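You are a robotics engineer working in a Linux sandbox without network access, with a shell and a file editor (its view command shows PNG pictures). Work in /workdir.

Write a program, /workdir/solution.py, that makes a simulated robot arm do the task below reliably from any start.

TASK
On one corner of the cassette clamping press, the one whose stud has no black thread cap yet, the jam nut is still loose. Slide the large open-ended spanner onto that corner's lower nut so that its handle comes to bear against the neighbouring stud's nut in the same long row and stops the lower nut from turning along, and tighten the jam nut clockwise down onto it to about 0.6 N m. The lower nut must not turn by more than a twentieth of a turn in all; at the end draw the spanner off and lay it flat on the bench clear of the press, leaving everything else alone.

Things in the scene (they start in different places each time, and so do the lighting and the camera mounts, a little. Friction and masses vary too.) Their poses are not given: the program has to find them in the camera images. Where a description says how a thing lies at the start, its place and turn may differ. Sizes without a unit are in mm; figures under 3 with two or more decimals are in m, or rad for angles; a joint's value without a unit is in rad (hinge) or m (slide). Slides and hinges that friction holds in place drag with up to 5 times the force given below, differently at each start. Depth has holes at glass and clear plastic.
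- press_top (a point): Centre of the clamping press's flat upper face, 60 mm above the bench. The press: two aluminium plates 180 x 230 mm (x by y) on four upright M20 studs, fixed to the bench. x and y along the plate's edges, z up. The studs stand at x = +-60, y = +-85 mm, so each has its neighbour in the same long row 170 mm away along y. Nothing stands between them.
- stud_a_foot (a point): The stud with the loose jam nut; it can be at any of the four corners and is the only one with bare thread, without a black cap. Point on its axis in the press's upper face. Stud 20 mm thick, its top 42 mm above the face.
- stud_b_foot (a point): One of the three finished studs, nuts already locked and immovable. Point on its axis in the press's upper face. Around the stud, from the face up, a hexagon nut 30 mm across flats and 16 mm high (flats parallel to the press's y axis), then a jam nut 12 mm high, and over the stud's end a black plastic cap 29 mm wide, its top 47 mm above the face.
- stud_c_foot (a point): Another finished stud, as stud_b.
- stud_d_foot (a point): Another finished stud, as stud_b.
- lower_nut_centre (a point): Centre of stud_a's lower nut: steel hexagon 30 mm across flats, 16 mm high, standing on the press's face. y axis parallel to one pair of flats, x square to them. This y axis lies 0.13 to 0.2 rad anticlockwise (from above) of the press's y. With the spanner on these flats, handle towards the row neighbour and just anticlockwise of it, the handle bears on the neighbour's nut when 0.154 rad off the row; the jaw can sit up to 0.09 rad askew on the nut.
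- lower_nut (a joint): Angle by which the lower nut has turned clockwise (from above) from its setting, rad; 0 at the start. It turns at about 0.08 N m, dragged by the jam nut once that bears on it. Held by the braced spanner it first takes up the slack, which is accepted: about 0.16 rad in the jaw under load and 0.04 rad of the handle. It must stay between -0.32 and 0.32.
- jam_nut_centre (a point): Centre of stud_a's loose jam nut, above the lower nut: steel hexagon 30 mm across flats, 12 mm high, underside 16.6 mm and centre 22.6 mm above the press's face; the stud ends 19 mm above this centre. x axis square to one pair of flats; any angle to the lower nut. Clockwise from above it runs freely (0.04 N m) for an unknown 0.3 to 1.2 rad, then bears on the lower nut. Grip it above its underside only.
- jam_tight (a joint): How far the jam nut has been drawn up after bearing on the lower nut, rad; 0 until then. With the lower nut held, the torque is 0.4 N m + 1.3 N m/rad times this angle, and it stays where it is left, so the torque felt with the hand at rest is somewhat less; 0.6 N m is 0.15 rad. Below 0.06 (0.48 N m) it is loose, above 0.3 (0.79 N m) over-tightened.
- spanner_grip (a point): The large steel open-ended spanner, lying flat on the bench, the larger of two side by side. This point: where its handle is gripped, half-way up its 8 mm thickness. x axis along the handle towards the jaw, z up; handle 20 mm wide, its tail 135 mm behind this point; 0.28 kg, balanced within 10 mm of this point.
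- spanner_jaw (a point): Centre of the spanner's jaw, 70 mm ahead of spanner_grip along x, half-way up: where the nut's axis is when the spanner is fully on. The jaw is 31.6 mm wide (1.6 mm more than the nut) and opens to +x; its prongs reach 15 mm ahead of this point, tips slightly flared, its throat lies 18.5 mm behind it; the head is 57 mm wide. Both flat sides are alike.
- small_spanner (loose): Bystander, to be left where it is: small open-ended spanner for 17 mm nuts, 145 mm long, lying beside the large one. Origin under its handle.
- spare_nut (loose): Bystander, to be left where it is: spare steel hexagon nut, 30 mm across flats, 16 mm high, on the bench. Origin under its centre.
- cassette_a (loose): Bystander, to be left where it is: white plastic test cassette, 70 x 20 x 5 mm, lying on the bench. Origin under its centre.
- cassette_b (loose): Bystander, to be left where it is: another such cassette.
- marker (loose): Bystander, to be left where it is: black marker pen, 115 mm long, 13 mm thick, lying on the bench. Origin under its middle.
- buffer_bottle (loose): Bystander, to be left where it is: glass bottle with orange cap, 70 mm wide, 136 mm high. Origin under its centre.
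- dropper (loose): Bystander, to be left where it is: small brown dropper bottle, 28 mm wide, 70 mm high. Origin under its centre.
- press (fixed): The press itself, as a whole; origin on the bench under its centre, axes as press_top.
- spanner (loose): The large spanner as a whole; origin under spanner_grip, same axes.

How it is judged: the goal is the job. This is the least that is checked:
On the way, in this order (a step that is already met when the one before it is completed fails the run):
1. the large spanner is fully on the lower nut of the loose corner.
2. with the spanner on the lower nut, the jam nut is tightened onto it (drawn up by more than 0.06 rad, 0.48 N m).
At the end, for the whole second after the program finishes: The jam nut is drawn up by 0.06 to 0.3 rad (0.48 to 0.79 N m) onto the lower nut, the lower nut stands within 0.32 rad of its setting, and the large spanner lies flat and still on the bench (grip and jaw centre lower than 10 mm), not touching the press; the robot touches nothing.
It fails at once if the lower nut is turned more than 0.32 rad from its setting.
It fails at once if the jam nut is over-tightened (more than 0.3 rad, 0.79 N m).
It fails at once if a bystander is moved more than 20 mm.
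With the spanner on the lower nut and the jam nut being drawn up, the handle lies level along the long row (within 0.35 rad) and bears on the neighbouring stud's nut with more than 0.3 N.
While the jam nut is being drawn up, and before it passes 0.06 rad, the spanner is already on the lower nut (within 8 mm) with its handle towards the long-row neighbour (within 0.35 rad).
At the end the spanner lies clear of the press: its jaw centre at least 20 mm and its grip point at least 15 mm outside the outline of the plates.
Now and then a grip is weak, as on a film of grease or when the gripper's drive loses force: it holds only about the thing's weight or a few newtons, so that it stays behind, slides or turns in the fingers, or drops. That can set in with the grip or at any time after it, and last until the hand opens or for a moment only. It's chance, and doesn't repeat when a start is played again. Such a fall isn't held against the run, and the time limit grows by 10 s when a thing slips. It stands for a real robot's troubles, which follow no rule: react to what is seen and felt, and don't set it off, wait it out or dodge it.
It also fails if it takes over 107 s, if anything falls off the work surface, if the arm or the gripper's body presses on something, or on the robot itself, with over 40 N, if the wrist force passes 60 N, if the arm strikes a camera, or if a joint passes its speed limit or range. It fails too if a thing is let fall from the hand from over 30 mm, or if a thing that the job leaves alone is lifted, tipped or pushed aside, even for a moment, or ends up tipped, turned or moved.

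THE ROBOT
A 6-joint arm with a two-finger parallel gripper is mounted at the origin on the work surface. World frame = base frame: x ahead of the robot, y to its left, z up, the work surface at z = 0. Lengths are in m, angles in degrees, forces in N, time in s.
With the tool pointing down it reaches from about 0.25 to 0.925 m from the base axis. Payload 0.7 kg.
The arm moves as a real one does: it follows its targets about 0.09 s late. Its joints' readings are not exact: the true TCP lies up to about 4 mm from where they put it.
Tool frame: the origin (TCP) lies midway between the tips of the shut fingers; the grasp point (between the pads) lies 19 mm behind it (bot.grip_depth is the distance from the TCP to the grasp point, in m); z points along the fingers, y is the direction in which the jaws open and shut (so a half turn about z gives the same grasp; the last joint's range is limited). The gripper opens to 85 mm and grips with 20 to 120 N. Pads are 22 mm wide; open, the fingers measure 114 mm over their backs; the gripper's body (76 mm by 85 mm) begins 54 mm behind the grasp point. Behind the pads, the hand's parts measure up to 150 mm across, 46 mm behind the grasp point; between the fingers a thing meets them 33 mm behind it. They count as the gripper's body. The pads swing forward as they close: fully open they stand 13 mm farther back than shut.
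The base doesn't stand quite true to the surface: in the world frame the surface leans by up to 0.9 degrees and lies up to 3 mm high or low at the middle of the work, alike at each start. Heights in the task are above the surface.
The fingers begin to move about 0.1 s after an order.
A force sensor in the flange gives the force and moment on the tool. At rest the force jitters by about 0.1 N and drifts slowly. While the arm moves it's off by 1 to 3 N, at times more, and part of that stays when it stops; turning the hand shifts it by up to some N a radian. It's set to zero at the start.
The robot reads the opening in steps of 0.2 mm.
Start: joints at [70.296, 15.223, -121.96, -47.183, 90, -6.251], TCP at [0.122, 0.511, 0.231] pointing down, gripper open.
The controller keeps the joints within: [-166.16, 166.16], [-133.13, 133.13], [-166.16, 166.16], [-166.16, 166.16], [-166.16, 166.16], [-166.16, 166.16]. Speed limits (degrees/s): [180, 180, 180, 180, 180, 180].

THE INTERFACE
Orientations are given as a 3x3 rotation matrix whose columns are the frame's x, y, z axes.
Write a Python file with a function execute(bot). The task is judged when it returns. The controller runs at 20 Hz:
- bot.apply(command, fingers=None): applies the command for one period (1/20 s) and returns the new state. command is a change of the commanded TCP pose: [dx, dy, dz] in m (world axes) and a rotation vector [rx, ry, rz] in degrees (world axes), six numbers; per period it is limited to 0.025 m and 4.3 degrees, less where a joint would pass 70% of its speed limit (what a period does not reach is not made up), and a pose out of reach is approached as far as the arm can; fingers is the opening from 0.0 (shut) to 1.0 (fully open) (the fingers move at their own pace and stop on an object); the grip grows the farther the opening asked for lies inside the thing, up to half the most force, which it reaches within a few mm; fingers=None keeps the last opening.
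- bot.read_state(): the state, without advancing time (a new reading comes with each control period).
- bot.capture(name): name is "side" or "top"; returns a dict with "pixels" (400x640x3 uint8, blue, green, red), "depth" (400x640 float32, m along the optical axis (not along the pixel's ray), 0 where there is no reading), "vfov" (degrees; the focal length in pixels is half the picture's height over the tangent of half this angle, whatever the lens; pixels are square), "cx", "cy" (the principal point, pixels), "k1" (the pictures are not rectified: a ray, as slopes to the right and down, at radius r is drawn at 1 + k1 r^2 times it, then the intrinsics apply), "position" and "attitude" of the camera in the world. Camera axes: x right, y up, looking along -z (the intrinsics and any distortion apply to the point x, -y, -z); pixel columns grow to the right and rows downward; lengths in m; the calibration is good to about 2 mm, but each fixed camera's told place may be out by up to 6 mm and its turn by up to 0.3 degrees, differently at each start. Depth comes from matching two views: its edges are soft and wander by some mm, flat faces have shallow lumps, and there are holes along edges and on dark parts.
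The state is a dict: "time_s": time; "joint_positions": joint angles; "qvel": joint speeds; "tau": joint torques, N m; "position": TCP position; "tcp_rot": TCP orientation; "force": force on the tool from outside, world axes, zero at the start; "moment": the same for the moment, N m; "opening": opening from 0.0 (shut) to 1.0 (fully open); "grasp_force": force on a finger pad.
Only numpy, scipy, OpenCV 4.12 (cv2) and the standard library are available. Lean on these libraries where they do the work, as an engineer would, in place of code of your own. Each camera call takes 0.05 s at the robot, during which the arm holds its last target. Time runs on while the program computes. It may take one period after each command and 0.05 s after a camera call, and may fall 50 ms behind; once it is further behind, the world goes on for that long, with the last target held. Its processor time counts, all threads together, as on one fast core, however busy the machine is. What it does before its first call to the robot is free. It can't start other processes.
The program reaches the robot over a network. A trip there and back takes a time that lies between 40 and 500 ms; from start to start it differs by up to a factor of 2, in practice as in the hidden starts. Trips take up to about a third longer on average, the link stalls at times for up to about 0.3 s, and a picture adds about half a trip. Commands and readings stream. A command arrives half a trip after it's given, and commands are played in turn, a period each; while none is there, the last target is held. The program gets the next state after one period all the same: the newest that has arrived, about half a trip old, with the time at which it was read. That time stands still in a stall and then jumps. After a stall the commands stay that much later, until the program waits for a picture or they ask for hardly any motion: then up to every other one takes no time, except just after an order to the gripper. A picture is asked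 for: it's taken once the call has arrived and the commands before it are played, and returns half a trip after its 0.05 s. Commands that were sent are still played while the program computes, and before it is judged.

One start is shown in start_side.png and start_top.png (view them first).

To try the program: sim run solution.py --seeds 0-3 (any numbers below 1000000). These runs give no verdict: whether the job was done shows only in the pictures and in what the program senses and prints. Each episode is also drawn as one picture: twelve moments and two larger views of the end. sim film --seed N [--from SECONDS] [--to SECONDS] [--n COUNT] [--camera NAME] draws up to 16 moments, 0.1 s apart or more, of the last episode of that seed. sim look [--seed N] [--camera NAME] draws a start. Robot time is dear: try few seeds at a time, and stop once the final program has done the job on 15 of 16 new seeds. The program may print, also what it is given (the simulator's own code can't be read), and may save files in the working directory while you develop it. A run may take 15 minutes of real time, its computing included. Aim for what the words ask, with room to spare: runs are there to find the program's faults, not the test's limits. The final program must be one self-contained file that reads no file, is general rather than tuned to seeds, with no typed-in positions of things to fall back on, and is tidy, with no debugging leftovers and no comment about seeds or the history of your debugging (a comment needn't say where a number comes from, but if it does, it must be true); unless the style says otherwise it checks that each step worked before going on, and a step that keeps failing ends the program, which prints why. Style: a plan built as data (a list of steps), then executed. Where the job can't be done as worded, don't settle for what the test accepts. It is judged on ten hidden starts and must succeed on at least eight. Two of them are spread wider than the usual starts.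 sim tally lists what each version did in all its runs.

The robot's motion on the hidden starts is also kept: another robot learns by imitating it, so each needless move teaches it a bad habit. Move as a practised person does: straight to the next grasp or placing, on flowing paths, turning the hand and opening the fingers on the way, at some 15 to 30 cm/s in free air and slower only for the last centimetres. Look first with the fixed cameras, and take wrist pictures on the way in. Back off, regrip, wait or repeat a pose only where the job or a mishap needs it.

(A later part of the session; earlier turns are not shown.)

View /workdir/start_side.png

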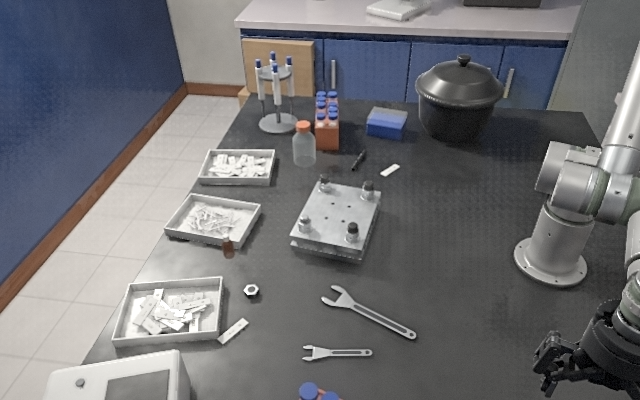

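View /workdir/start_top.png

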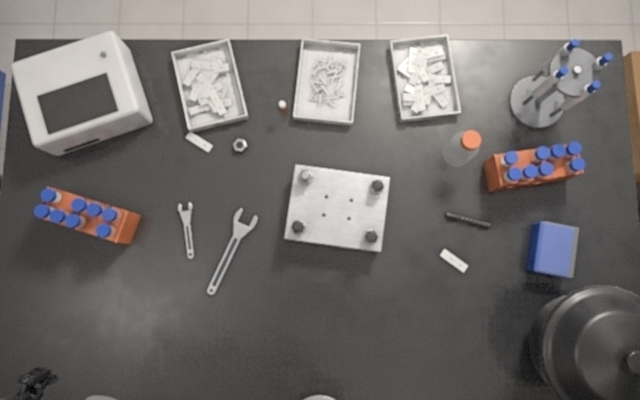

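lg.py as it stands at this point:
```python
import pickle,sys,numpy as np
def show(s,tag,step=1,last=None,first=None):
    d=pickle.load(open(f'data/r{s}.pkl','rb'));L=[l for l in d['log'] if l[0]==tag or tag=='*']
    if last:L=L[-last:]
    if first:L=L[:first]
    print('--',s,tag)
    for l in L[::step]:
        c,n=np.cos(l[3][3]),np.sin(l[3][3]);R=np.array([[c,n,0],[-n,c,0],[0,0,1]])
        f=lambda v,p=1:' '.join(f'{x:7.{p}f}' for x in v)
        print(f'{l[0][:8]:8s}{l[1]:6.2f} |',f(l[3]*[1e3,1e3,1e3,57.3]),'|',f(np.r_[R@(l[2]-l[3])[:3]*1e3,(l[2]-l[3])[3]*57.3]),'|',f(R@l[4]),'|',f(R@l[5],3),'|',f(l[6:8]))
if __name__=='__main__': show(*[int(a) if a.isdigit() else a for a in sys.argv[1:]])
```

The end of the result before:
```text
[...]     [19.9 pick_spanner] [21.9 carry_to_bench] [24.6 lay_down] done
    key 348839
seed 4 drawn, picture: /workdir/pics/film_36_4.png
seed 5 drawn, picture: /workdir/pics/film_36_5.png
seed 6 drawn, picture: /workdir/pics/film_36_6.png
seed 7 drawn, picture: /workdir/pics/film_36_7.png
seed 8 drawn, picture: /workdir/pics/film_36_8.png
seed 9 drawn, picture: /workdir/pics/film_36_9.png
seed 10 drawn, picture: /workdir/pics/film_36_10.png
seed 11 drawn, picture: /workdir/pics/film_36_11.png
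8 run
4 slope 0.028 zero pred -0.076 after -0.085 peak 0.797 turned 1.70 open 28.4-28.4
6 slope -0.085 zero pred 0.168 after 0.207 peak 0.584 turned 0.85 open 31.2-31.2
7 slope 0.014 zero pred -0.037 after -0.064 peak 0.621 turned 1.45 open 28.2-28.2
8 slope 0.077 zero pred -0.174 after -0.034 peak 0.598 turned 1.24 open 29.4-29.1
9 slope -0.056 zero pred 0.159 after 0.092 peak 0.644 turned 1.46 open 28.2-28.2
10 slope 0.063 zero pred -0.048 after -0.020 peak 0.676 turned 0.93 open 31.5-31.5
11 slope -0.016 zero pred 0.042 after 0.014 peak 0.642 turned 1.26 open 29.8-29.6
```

View /workdir/pics/a.png

```bash
cd /workdir; python3 lg.py 4 tighten 2; python3 lg.py 4 slide_on 2 14; python3 lg.py 4 leave_on_nut 4 2000 50;python3 lg.py 7 leave_on_nut 2; python3 lg.py 8 slide_on 2 60;python3 lg.py 5 carry_to_press 1 2000 | awk '$2>56.7 && $2<58.1'
```

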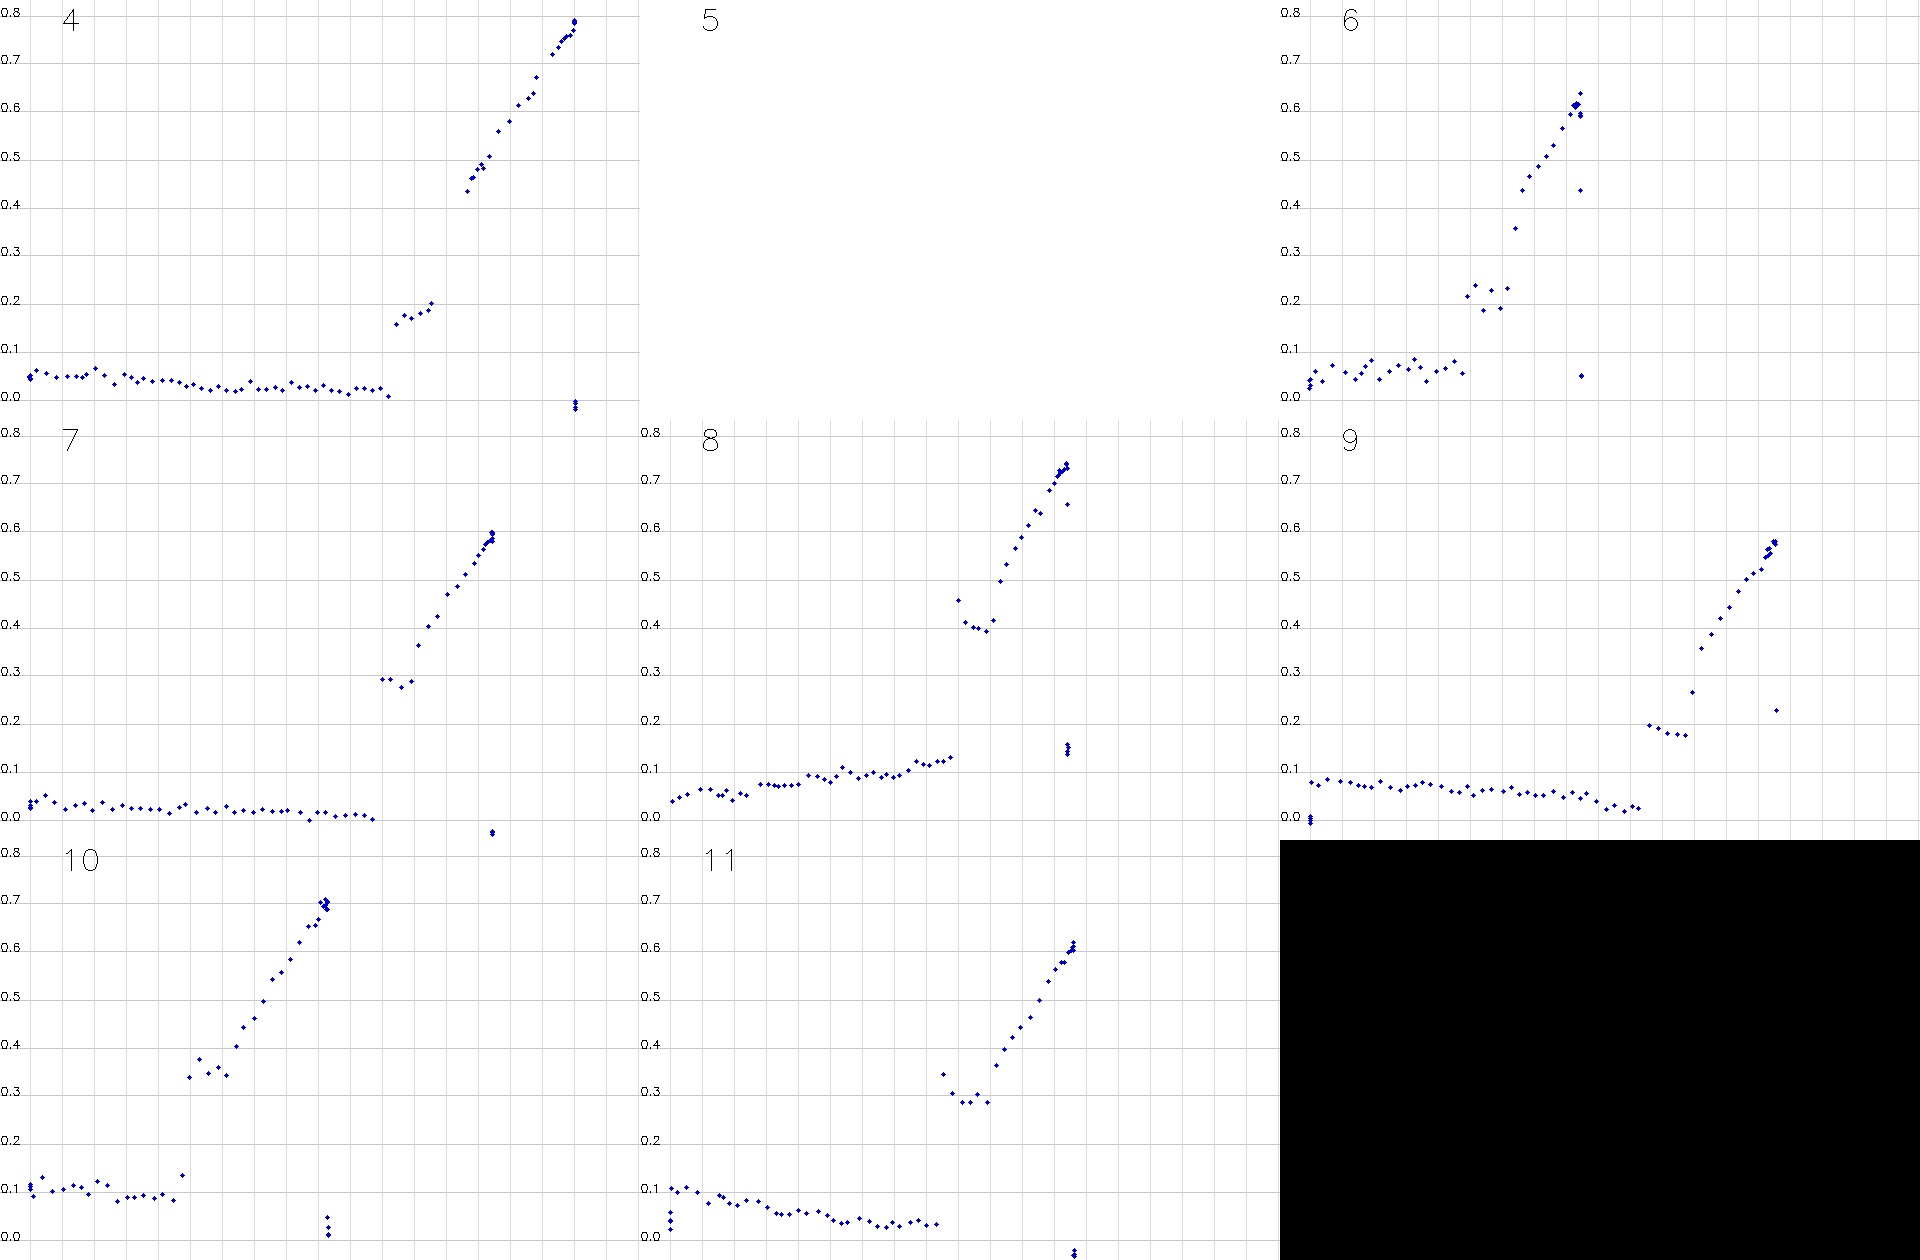

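```text
-- 4 tighten
tighten  72.13 |   507.5    26.4    79.9     2.7 |    -0.6    -0.9    -0.7    -2.1 |    -4.6     8.4    12.6 |   0.866   0.846   0.014 |    28.4    59.8
tighten  72.23 |   507.5    26.4    79.9     2.7 |    -0.7    -0.8    -0.6    -6.1 |    -4.3     8.2    12.3 |   0.867   0.817   0.019 |    28.4    59.8
tighten  72.33 |   507.5    26.4    79.9     2.6 |    -0.8    -0.7    -0.5    -9.5 |    -3.8     7.8    12.6 |   0.856   0.810   0.023 |    28.4    59.9
tighten  72.43 |   507.5    26.4    79.9    -0.2 |    -0.9    -0.6    -0.3    -8.0 |    -4.2     5.8    11.2 |   0.661   0.842   0.026 |    28.4    59.8
tighten  72.53 |   507.5    26.4    79.9    -4.0 |    -1.0    -0.5    -0.2    -7.8 |    -2.6     6.8    12.1 |   0.550   0.658   0.016 |    28.4    59.8
tighten  72.63 |   507.5    26.3    79.9    -6.6 |    -1.1    -0.5    -0.1    -8.7 |    -2.4     7.4    11.6 |   0.511   0.554   0.013 |    28.4    59.7
tighten  72.73 |   507.5    26.3    79.9    -8.9 |    -1.1    -0.4     0.0    -8.2 |    -0.8     5.7    11.2 |   0.446   0.428   0.031 |    28.4    59.7
tighten  72.83 |   507.4    26.3    79.9   -12.4 |    -1.1    -0.4     0.2    -7.9 |    -2.0     6.2    11.1 |   0.266   0.335  -0.004 |    28.4    59.7
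tighten  72.93 |   507.4    26.3    79.9   -15.4 |    -1.1    -0.5     0.3    -8.4 |    -1.0     4.8    11.9 |   0.110   0.287   0.008 |    28.4    59.7
tighten  73.03 |   507.4    26.2    79.9   -17.5 |    -1.2    -0.5     0.4    -8.6 |    -0.4     4.7    11.1 |   0.059   0.221   0.006 |    28.4    59.7
tighten  73.13 |   507.4    26.2    79.9   -21.0 |    -1.1    -0.5     0.5    -8.0 |    -1.1     5.3    12.0 |   0.027   0.205   0.001 |    28.4    59.8
tighten  73.23 |   507.4    26.2    79.9   -24.1 |    -1.1    -0.6     0.7    -8.2 |    -0.9     5.8    11.5 |  -0.015   0.190  -0.005 |    28.4    59.8
tighten  73.33 |   507.3    26.1    80.0   -26.5 |    -1.1    -0.6     0.6    -8.5 |    -0.4     5.8     8.2 |   0.017   0.034  -0.010 |    28.4    59.5
tighten  73.43 |   507.3    26.1    80.0   -29.6 |    -1.1    -0.6     0.6    -8.1 |     0.5     5.2     6.6 |   0.068  -0.079  -0.025 |    28.4    59.3
tighten  73.53 |   507.2    26.1    80.0   -32.5 |    -1.0    -0.6     0.6    -8.1 |     0.5     5.1     6.5 |   0.046  -0.175  -0.027 |    28.4    59.2
tighten  73.62 |   507.2    26.0    80.0   -35.2 |    -0.9    -0.6     0.6    -8.6 |    -0.6     4.9     7.1 |   0.005  -0.137  -0.026 |    28.4    59.3
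tighten  73.73 |   507.2    26.0    80.0   -38.3 |    -0.9    -0.7     0.6    -8.2 |    -1.1     5.3     6.9 |  -0.029  -0.093  -0.026 |    28.4    59.3
tighten  73.83 |   507.2    26.0    80.0   -41.2 |    -0.8    -0.7     0.6    -8.2 |    -1.6     5.0     7.1 |  -0.097  -0.064  -0.023 |    28.4    59.3
tighten  73.93 |   507.2    25.9    80.0   -44.1 |    -0.8    -0.7     0.6    -8.1 |    -1.9     4.9     8.0 |  -0.148  -0.047  -0.016 |    28.4    59.4
tighten  74.03 |   507.1    25.9    80.0   -47.0 |    -0.7    -0.8     0.6    -8.2 |    -1.4     4.4     7.8 |  -0.211  -0.032  -0.025 |    28.4    59.4
tighten  74.13 |   507.1    25.9    80.0   -49.9 |    -0.6    -0.8     0.6    -8.2 |    -2.2     4.3     8.0 |  -0.274  -0.008  -0.024 |    28.4    59.4
tighten  74.23 |   507.1    25.9    80.0   -52.8 |    -0.6    -0.9     0.6    -8.2 |    -1.9     4.1    10.3 |  -0.305  -0.004  -0.038 |    28.4    59.5
tighten  74.33 |   507.0    25.8    80.0   -55.7 |    -0.5    -0.9     0.6    -8.2 |    -2.1     2.8     8.6 |  -0.370  -0.038  -0.034 |    28.4    59.5
tighten  74.43 |   507.0    25.8    80.0   -58.6 |    -0.4    -1.0     0.6    -8.2 |    -2.6     3.2    10.0 |  -0.408  -0.058  -0.039 |    28.4    59.6
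tighten  74.53 |   507.0    25.8    80.0   -61.5 |    -0.4    -1.0     0.6    -8.3 |    -1.4     4.4     7.6 |  -0.261  -0.151  -0.053 |    28.4    59.4
tighten  74.63 |   506.9    25.8    80.0   -64.3 |    -0.2    -1.1     0.6    -8.2 |    -1.2     4.2     7.3 |  -0.254  -0.250   0.115 |    28.4    60.2
tighten  74.73 |   506.9    25.8    80.0   -67.2 |    -0.1    -1.1     0.6    -8.0 |    -2.0     3.6     8.8 |  -0.268  -0.226   0.118 |    28.4    60.3
tighten  74.80 |   506.9    25.8    80.0   -69.2 |    -0.0    -1.1     0.6    -9.2 |    -1.3     3.2     9.0 |  -0.296  -0.282   0.137 |    28.4    60.3
tighten  74.80 |   506.9    25.8    80.0   -69.2 |     0.0    -1.2     0.6    -9.7 |    -1.3     3.2     9.0 |  -0.296  -0.282   0.137 |    28.4    60.3
tighten  75.03 |   506.8    25.7    80.0   -75.6 |     0.2    -1.1     0.6    -3.2 |    -2.3     3.9     9.0 |  -0.381  -0.315   0.368 |    28.4    61.9
tighten  75.13 |   506.8    25.7    80.0   -76.7 |     0.3    -1.2     0.6    -6.2 |    -0.7     2.9    10.2 |  -0.411  -0.350   0.396 |    28.4    62.0
tighten  75.23 |   506.7    25.7    80.0   -78.1 |     0.4    -1.2     0.6    -8.8 |    -1.9     3.0     8.2 |  -0.339  -0.328   0.424 |    28.4    62.0
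tighten  75.33 |   506.7    25.7    80.0   -79.6 |     0.5    -1.2     0.6    -8.6 |    -1.6     4.9     6.2 |  -0.135  -0.383   0.439 |    28.4    62.0
tighten  75.43 |   506.6    25.7    80.0   -83.1 |     0.7    -1.2     0.6    -7.8 |    -1.1     4.3     6.2 |  -0.153  -0.427   0.509 |    28.4    62.5
tighten  75.53 |   506.6    25.7    80.0   -86.5 |     0.8    -1.1     0.6    -6.5 |    -2.6     4.2     8.6 |  -0.138  -0.414   0.555 |    28.4    62.9
tighten  75.62 |   506.6    25.7    80.0   -88.0 |     1.0    -1.1     0.6    -5.6 |    -2.1     4.1     9.2 |  -0.185  -0.413   0.598 |    28.4    63.1
tighten  75.73 |   506.5    25.7    80.0   -90.8 |     1.1    -1.0     0.6    -3.0 |    -1.3     3.9     9.1 |  -0.222  -0.469   0.646 |    28.4    63.4
tighten  75.83 |   506.5    25.7    80.0   -92.4 |     1.2    -1.0     0.6    -2.7 |    -1.4     3.6     9.4 |  -0.227  -0.479   0.673 |    28.4    63.6
tighten  75.93 |   506.5    25.7    80.0   -93.3 |     1.3    -1.0     0.6    -1.8 |    -1.6     4.3     7.0 |   0.013  -0.469   0.683 |    28.4    63.4
tighten  76.03 |   506.5    25.7    80.0   -94.5 |     1.3    -0.9     0.6    -0.6 |    -1.5     5.7     6.9 |   0.048  -0.488   0.695 |    28.4    63.5
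tighten  76.13 |   506.5    25.7    80.0   -94.8 |     1.3    -0.9     0.6    -0.3 |    -1.3     5.3     6.6 |   0.081  -0.500   0.710 |    28.4    63.6
tighten  76.23 |   506.5    25.7    80.0   -94.8 |     1.3    -0.9     0.6    -0.3 |    -1.7     5.5     7.0 |   0.065  -0.504   0.713 |    28.4    63.6
tighten  76.33 |   505.3    25.9    79.3   -95.0 |     1.4     0.2     1.3    -0.2 |    -5.3     6.2     0.1 |   0.172   0.153  -0.096 |    40.4     0.0
tighten  76.42 |   504.8    26.0    79.2   -95.0 |     1.5     0.7     1.4    -0.2 |    -4.8     5.7     0.1 |   0.156   0.155  -0.079 |    46.0     0.0
-- 4 slide_on
slide_on 59.77 |   512.9   -61.0    64.2    93.9 |     3.8     0.2     0.1    -0.2 |    -1.1    -1.9    -3.5 |  -0.035   0.016   0.008 |    17.6    61.4
slide_on 59.87 |   512.6   -59.2    64.1    93.8 |     4.4     0.3     0.2    -0.3 |    -1.4    -1.1    -3.7 |  -0.029  -0.003   0.006 |    17.6    61.4
slide_on 59.98 |   512.2   -57.0    63.9    93.6 |     4.7     0.2     0.4    -0.3 |    -1.2    -1.4    -3.4 |  -0.038  -0.004  -0.001 |    17.6    61.4
slide_on 60.08 |   511.8   -54.6    63.8    93.5 |     4.7     0.1     0.5    -0.3 |    -0.5    -2.0    -2.8 |  -0.040  -0.006   0.017 |    17.6    61.4
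slide_on 60.17 |   511.4   -52.0    63.6    93.3 |     4.7     0.1     0.7    -0.3 |    -0.8    -1.3    -3.3 |  -0.051  -0.002   0.008 |    17.6    61.4
slide_on 60.27 |   511.0   -49.5    63.6    93.2 |     3.4    -0.1     0.7    -0.2 |    -0.9    -1.6    -3.0 |  -0.026  -0.013   0.006 |    17.6    61.4
slide_on 60.38 |   510.9   -47.0    64.1    93.0 |     1.0    -0.0     0.2    -0.1 |    -1.1    -1.0    -3.1 |  -0.020   0.008   0.004 |    17.6    61.4
-- 4 leave_on_nut
leave_on 10.90 |   511.2   -47.2    64.6    93.0 |     0.7     0.2    -0.8    -0.2 |    -2.0    -0.6    -3.3 |   0.015   0.306   0.023 |    17.9    61.0
leave_on 11.10 |   511.2   -46.9    64.9    92.8 |    -0.8     0.4    -3.4    -0.2 |    -7.0     0.2    -4.0 |   0.223   1.251   0.078 |    17.9    60.9
leave_on 11.30 |   511.6   -47.0    65.3    92.8 |    -0.8     0.8    -3.9    -0.2 |    -5.4     2.1    -4.1 |   0.488   1.007   0.184 |    17.9    60.9
leave_on 11.50 |   511.6   -47.0    65.2    92.8 |    -0.8     0.8    -3.8    -0.2 |    -5.4     1.8    -3.7 |   0.532   0.974   0.202 |    17.9    61.0
leave_on 11.70 |   511.6   -47.0    65.2    92.8 |    -0.8     0.8    -3.8    -0.2 |    -5.0     2.2    -4.1 |   0.517   0.975   0.207 |    17.9    61.0
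leave_on 11.90 |   511.6   -47.0    65.2    92.8 |    -0.8     0.8    -3.8    -0.2 |    -5.3     2.0    -4.0 |   0.515   0.974   0.199 |    17.9    61.0
leave_on 12.10 |   511.6   -47.0    65.2    92.8 |    -0.8     0.8    -3.8    -0.2 |    -5.2     2.1    -3.8 |   0.518   0.981   0.201 |    17.9    61.0
leave_on 12.30 |   511.6   -47.0    65.2    92.8 |    -0.8     0.8    -3.8    -0.2 |    -5.4     2.0    -3.7 |   0.525   0.977   0.202 |    17.9    61.0
leave_on 12.50 |   511.6   -47.0    65.2    92.8 |    -0.8     0.8    -3.8    -0.2 |    -5.1     2.0    -3.6 |   0.526   0.979   0.203 |    17.9    61.0
leave_on 12.70 |   511.6   -47.0    65.2    92.8 |    -0.8     0.8    -3.8    -0.2 |    -5.3     2.1    -3.4 |   0.525   0.978   0.202 |    17.9    61.0
leave_on 12.90 |   511.6   -47.0    65.2    92.8 |    -0.8     0.8    -3.8    -0.2 |    -5.1     1.9    -3.6 |   0.530   0.971   0.217 |    17.9    61.0
leave_on 13.10 |   511.6   -47.0    65.2    92.8 |    -0.8     0.8    -3.8    -0.2 |    -5.1     2.0    -3.9 |   0.522   0.977   0.214 |    17.9    61.0
leave_on 13.30 |   511.6   -47.0    65.2    92.8 |    -0.8     0.8    -3.8    -0.2 |    -5.2     2.0    -3.5 |   0.522   0.972   0.209 |    17.9    61.0
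-- 7 leave_on_nut
leave_on 10.83 |   482.4   -22.6    64.0   102.4 |     0.1     0.1    -0.2    -0.2 |    -3.0     0.9    -2.3 |   0.101   0.693   0.007 |    17.6    61.4
leave_on 10.93 |   482.5   -22.6    64.3   102.3 |    -0.7     0.3    -1.6    -0.3 |    -2.8     0.4    -3.2 |   0.079   0.687  -0.010 |    17.6    61.3
leave_on 11.03 |   482.5   -22.6    64.5   102.3 |    -0.7     0.3    -3.0    -0.2 |    -2.8     0.3    -3.7 |   0.105   0.667  -0.004 |    17.6    61.3
leave_on 11.13 |   483.0   -22.5    65.0   102.2 |    -0.6     0.8    -3.6    -0.1 |    -1.6     0.9    -3.9 |   0.091   0.458   0.003 |    17.6    61.3
leave_on 11.22 |   483.3   -22.5    65.1   102.2 |    -0.6     1.2    -3.7    -0.1 |    -1.5     2.1    -2.8 |   0.267   0.394   0.087 |    17.6    61.4
leave_on 11.32 |   483.3   -22.4    64.1   102.2 |    -0.7     1.1    -2.7    -0.1 |    -3.1     0.8    -2.6 |   0.098   0.536   0.013 |    17.6    61.4
leave_on 11.37 |   483.2   -22.4    63.8   102.2 |    -0.7     1.0    -2.4    -0.1 |    -3.4     0.4    -3.0 |   0.034   0.619  -0.011 |    17.6    61.4
leave_on 11.37 |   483.2   -22.4    63.8   102.2 |    -0.7     1.0    -2.4    -0.1 |    -3.4     0.4    -3.0 |   0.034   0.619  -0.011 |    17.6    61.4
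leave_on 11.63 |   482.7   -22.4    62.5   102.2 |    -0.8     0.6    -1.1    -0.1 |    -6.4    -0.4    -2.2 |  -0.057   1.034  -0.029 |    17.6    61.5
leave_on 11.72 |   482.7   -22.4    62.5   102.2 |    -0.8     0.6    -1.9    -0.1 |    -6.4    -0.2    -2.5 |  -0.069   1.048  -0.039 |    17.6    61.5
leave_on 11.82 |   482.7   -22.4    62.5   102.2 |    -0.8     0.6    -1.9    -0.1 |    -6.2    -0.6    -2.3 |  -0.048   1.045  -0.042 |    17.6    61.5
leave_on 11.93 |   482.8   -22.4    62.5   102.2 |    -0.8     0.6    -1.9    -0.1 |    -6.0    -0.2    -2.0 |   0.067   0.978   0.006 |    17.6    61.5
leave_on 12.03 |   482.7   -22.4    61.8   102.2 |    -0.8     0.6    -1.2    -0.1 |    -5.5    -0.0    -2.6 |  -0.020   0.990  -0.031 |    17.6    61.5
leave_on 12.13 |   482.7   -22.4    61.7   102.2 |    -0.8     0.6    -1.9    -0.1 |    -5.8     0.2    -1.9 |   0.021   1.013  -0.019 |    17.6    61.5
leave_on 12.23 |   482.7   -22.4    61.7   102.2 |    -0.8     0.6    -1.9    -0.1 |    -5.7     0.2    -2.4 |   0.061   0.989  -0.013 |    17.6    61.5
leave_on 12.33 |   482.8   -22.4    61.2   102.2 |    -0.7     0.7    -1.5    -0.1 |    -4.8    -0.2    -1.9 |   0.012   0.920  -0.015 |    17.6    61.5
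leave_on 12.43 |   482.8   -22.4    60.9   102.2 |    -0.7     0.6    -1.8    -0.1 |    -4.6     1.1    -1.4 |   0.048   0.933  -0.011 |    17.6    61.5
leave_on 12.53 |   482.8   -22.4    60.8   102.2 |    -0.7     0.7    -1.9    -0.1 |    -4.5     1.0    -1.3 |   0.096   0.926  -0.006 |    17.6    61.5
leave_on 12.63 |   483.0   -22.4    60.6   102.2 |    -0.7     0.9    -1.8    -0.1 |    -2.7     2.2     4.2 |   0.509   0.719  -0.002 |    17.6    62.3
leave_on 12.72 |   483.2   -22.4    61.3   102.2 |    -0.7     1.0     0.0    -0.1 |    -1.5     4.5     9.4 |   1.030   0.517   0.024 |    17.6    63.1
leave_on 12.83 |   483.2   -22.4    61.3   102.2 |    -0.7     1.0     0.0    -0.1 |    -1.9     4.6     9.1 |   1.020   0.521   0.012 |    17.6    63.1
-- 8 slide_on
slide_on 11.24 |   607.7   -26.1    64.7   108.1 |     4.1     0.4    -0.4    -0.0 |    -1.3    -2.8    -2.3 |   0.008   0.123   0.047 |    17.6    58.9
slide_on 11.33 |   607.5   -25.5    64.6   108.1 |     3.8     0.4    -0.3    -0.0 |    -1.8    -2.8    -1.5 |   0.008   0.150   0.061 |    17.6    58.9
slide_on 11.44 |   607.0   -24.4    64.4   108.1 |     3.1     0.2    -0.1     0.0 |    -1.5    -2.5    -1.7 |   0.018   0.196   0.057 |    17.6    58.9
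slide_on 11.54 |   606.1   -22.2    63.9   108.1 |     2.6     0.0     0.4    -0.0 |    -2.8    -3.1    -1.4 |   0.015   0.194   0.067 |    17.6    59.0
slide_on 11.64 |   605.8   -21.4    63.8   108.1 |     3.7     0.0     0.5    -0.0 |    -2.9    -2.9    -1.3 |   0.025   0.237   0.063 |    17.6    59.0
slide_on 11.73 |   605.7   -21.0    63.7   108.1 |     3.8     0.0     0.6     0.0 |    -2.7    -3.4    -0.6 |   0.021   0.272   0.066 |    17.6    59.0
slide_on 11.84 |   605.0   -19.4    63.4   108.1 |     2.9    -0.2     0.9     0.0 |    -2.3    -2.7    -0.3 |   0.027   0.296   0.052 |    17.6    59.0
slide_on 11.93 |   604.2   -18.0    63.1   108.1 |     3.5    -0.3     1.2    -0.1 |    -4.5    -2.2    -1.2 |   0.201   0.673   0.143 |    17.6    59.0
slide_on 12.04 |   604.0   -17.7    63.5   108.1 |     3.9    -0.4     0.8    -0.1 |    -5.3    -1.2    -2.2 |   0.304   0.799   0.201 |    17.6    58.9
slide_on 12.13 |   603.8   -17.4    63.9   108.1 |     3.8    -0.3     0.4    -0.1 |    -7.6     0.2    -2.1 |   0.480   1.248   0.297 |    17.6    58.9
slide_on 12.22 |   603.4   -16.9    64.2   108.0 |     3.8    -0.3     0.1    -0.0 |   -11.8    -0.9    -3.6 |   0.524   2.105   0.444 |    17.6    58.9
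slide_on 12.34 |   603.1   -16.7    64.4   107.9 |     2.6    -0.3    -0.1     0.1 |   -10.6     0.5    -0.8 |   0.691   1.844   0.462 |    17.6    59.2
slide_on 12.44 |   601.7   -14.4    63.7   108.0 |    -2.7    -0.5     0.6     0.1 |    -2.5     1.6    -1.0 |   0.844   0.354   0.392 |    17.6    59.2
slide_on 12.54 |   601.4   -13.4    63.7   108.0 |    -5.8    -0.1     0.6     0.1 |    -2.6     2.2    -1.7 |   1.014   0.380   0.434 |    17.6    59.2
slide_on 12.63 |   601.4   -13.3    63.7   108.0 |    -6.0    -0.0     0.6     0.1 |    -2.6     2.4    -2.2 |   1.008   0.349   0.442 |    17.6    59.1
slide_on 12.74 |   601.4   -13.2    63.8   108.3 |    -3.6     0.2     0.5    -0.1 |    -2.7     0.3    -2.1 |   0.777   0.282   0.344 |    17.6    59.1
slide_on 12.84 |   601.5   -14.0    63.8   108.4 |    -0.3     0.4     0.5    -0.4 |    -1.4    -1.1    -1.0 |   0.365   0.089   0.224 |    17.6    59.1
slide_on 12.94 |   601.5   -15.1    63.8   108.3 |     3.2     0.3     0.5    -0.5 |    -0.6    -2.6    -1.3 |   0.153   0.156   0.136 |    17.6    59.1
slide_on 13.03 |   601.5   -15.2    63.9   108.3 |     5.8     0.5     0.4    -0.6 |    -1.4    -1.6    -2.3 |   0.358   0.130   0.165 |    17.6    59.1
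slide_on 13.13 |   601.9   -15.2    64.7   108.0 |     8.1     1.2    -0.4    -0.4 |    -1.0     1.3    -3.6 |   0.866   0.116   0.389 |    17.6    59.0
slide_on 13.23 |   601.4   -14.9    65.1   107.7 |     7.7     1.1    -0.8    -0.1 |    -2.7     1.0    -3.3 |   0.751   0.256   0.387 |    17.6    59.1
slide_on 13.34 |   600.1   -12.3    65.2   107.5 |     6.2     1.0    -0.9     0.0 |    -2.4     0.4    -2.1 |   0.709   0.246   0.343 |    17.6    59.1
slide_on 13.44 |   599.0    -9.5    65.2   107.5 |     5.7     1.2    -0.9    -0.1 |    -1.8     0.3    -1.3 |   0.607   0.205   0.288 |    17.6    59.1
slide_on 13.53 |   598.6    -8.4    65.2   107.5 |     6.8     1.5    -0.9    -0.3 |    -3.3    -0.2    -1.7 |   0.538   0.230   0.261 |    17.6    59.1
slide_on 13.63 |   598.0    -7.2    65.1   107.4 |     5.4     1.5    -0.8    -0.2 |    -2.5    -1.0    -1.2 |   0.445   0.245   0.221 |    17.6    59.0
slide_on 13.74 |   596.8    -4.5    65.2   107.3 |     2.5     1.3    -0.9    -0.1 |    -2.1    -0.2    -1.8 |   0.279   0.209   0.157 |    17.6    59.0
slide_on 13.84 |   595.8    -2.2    65.2   107.3 |     0.9     1.1    -0.9    -0.0 |    -1.2    -2.5    -1.7 |   0.140   0.152   0.112 |    17.6    59.0
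slide_on 13.94 |   595.6    -1.7    65.2   107.2 |     2.2     1.1    -0.9    -0.0 |    -1.5    -3.2    -2.3 |   0.015   0.119   0.103 |    17.6    59.0
slide_on 14.04 |   595.5    -1.7    65.2   107.2 |     2.2     1.0    -0.9    -0.0 |    -1.5    -3.8    -2.0 |  -0.077   0.156   0.108 |    17.6    59.0
slide_on 14.14 |   595.2    -1.3    65.2   107.2 |     1.8     0.8    -0.9     0.0 |    -2.7    -3.6    -2.4 |  -0.202   0.228   0.157 |    17.6    59.0
carry_to 56.83 |   513.6   -72.8    60.3   104.9 |    -1.0    -1.0     1.0    -0.0 |    -1.8     0.3    -0.3 |  -0.052   0.129   0.027 |    17.9    60.8
carry_to 56.88 |   513.5   -72.8    60.3   104.9 |    -1.1    -1.1     1.1    -0.0 |    -1.2     0.9    -0.7 |   0.000   0.120   0.008 |    17.9    60.7
carry_to 56.93 |   513.4   -72.7    60.4   104.9 |    -1.2    -1.1     1.3    -0.0 |    -1.4     0.6    -2.2 |   0.033   0.142   0.022 |    17.9    60.5
carry_to 56.98 |   513.3   -72.7    60.4   104.9 |    -1.5    -1.2     1.7    -0.0 |    -1.4     0.7    -1.8 |   0.097   0.116   0.033 |    19.0    29.4
carry_to 57.03 |   513.4   -72.7    60.5   104.9 |    -2.0    -1.2     2.1    -0.0 |    -0.9     1.1    -1.9 |   0.123   0.050   0.014 |    19.3    16.1
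carry_to 57.08 |   513.5   -72.8    60.8   104.9 |    -2.7    -1.0     2.5    -0.0 |    -0.6     1.3    -1.6 |   0.127   0.038  -0.005 |    19.3    15.1
carry_to 57.12 |   513.5   -72.8    61.1   104.9 |    -3.9    -1.0     2.9    -0.0 |    -0.8     0.9    -1.4 |   0.094   0.032  -0.013 |    19.3    14.9
carry_to 57.17 |   513.5   -72.8    61.5   104.9 |    -5.5    -1.0     3.1     0.0 |    -0.4     1.9    -1.6 |   0.089  -0.017  -0.007 |    19.3    14.5
carry_to 57.23 |   513.8   -73.4    62.2   104.9 |    -6.9    -0.9     2.8    -0.0 |     0.3     1.6    -1.0 |   0.123  -0.042  -0.013 |    19.3    13.9
carry_to 57.28 |   514.2   -74.1    63.0   104.9 |    -8.4    -0.7     2.2    -0.0 |    -0.3     1.4    -1.4 |   0.130  -0.026  -0.021 |    19.3    13.1
carry_to 57.33 |   514.7   -75.1    63.7   104.9 |    -9.9    -0.4     1.5    -0.0 |    -0.1     1.8    -1.4 |   0.125  -0.028  -0.007 |    19.3    12.2
carry_to 57.38 |   515.5   -76.8    64.7   104.9 |   -10.7    -0.2     0.6     0.0 |    -0.2     2.2    -1.3 |   0.132  -0.037  -0.027 |    19.3    10.9
carry_to 57.43 |   516.1   -78.7    65.3   104.9 |   -11.4    -0.1    -0.0     0.1 |    -0.3     1.5    -0.7 |   0.116  -0.028   0.016 |    19.3     9.8
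carry_to 57.48 |   516.7   -80.5    65.7   104.9 |   -12.3    -0.2    -0.4     0.1 |    -0.3     1.1    -1.0 |   0.094  -0.066   0.002 |    19.3    12.3
carry_to 57.53 |   517.5   -83.4    65.9   104.9 |   -12.2    -0.4    -0.6     0.3 |     0.1     1.8    -0.5 |   0.153  -0.039  -0.012 |    19.0    14.3
carry_to 57.58 |   518.1   -85.5    66.2   104.9 |   -12.8    -0.7    -0.8     0.5 |     0.3     2.5    -1.6 |   0.154  -0.089  -0.027 |    19.0    14.3
carry_to 57.62 |   519.0   -88.3    66.5   104.9 |   -12.7    -0.9    -1.0     0.6 |    -0.0     1.2    -1.0 |   0.126  -0.042   0.008 |    18.8    14.3
carry_to 57.67 |   520.0   -91.0    66.9   105.0 |   -12.2    -1.1    -1.0     0.8 |     0.6     1.3    -0.9 |   0.157  -0.050  -0.019 |    18.6    14.3
carry_to 57.73 |   521.1   -93.7    67.3   105.1 |   -11.3    -1.0    -0.5     0.9 |    -0.0     2.2    -0.3 |   0.148  -0.037   0.008 |    18.3    14.3
carry_to 57.78 |   523.1   -97.3    68.1   105.3 |    -8.8    -0.3     0.3     0.8 |    -1.5     1.0     0.5 |   0.068   0.122  -0.002 |    10.3     0.2
carry_to 57.83 |   523.9   -99.4    68.3   105.4 |    -7.6    -0.2     1.3     0.7 |    -0.6     1.8    -0.6 |   0.126   0.036  -0.023 |     3.8     0.0
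carry_to 57.88 |   524.8  -102.1    68.5   105.7 |    -5.4    -0.1     1.7     0.6 |    -1.0     1.0     0.0 |   0.107   0.048  -0.011 |     0.0     0.0
carry_to 57.92 |   525.4  -103.7    68.6   105.8 |    -4.0    -0.1     2.0     0.4 |    -0.7     1.6    -0.7 |   0.098   0.028  -0.024 |     0.0     0.0
```

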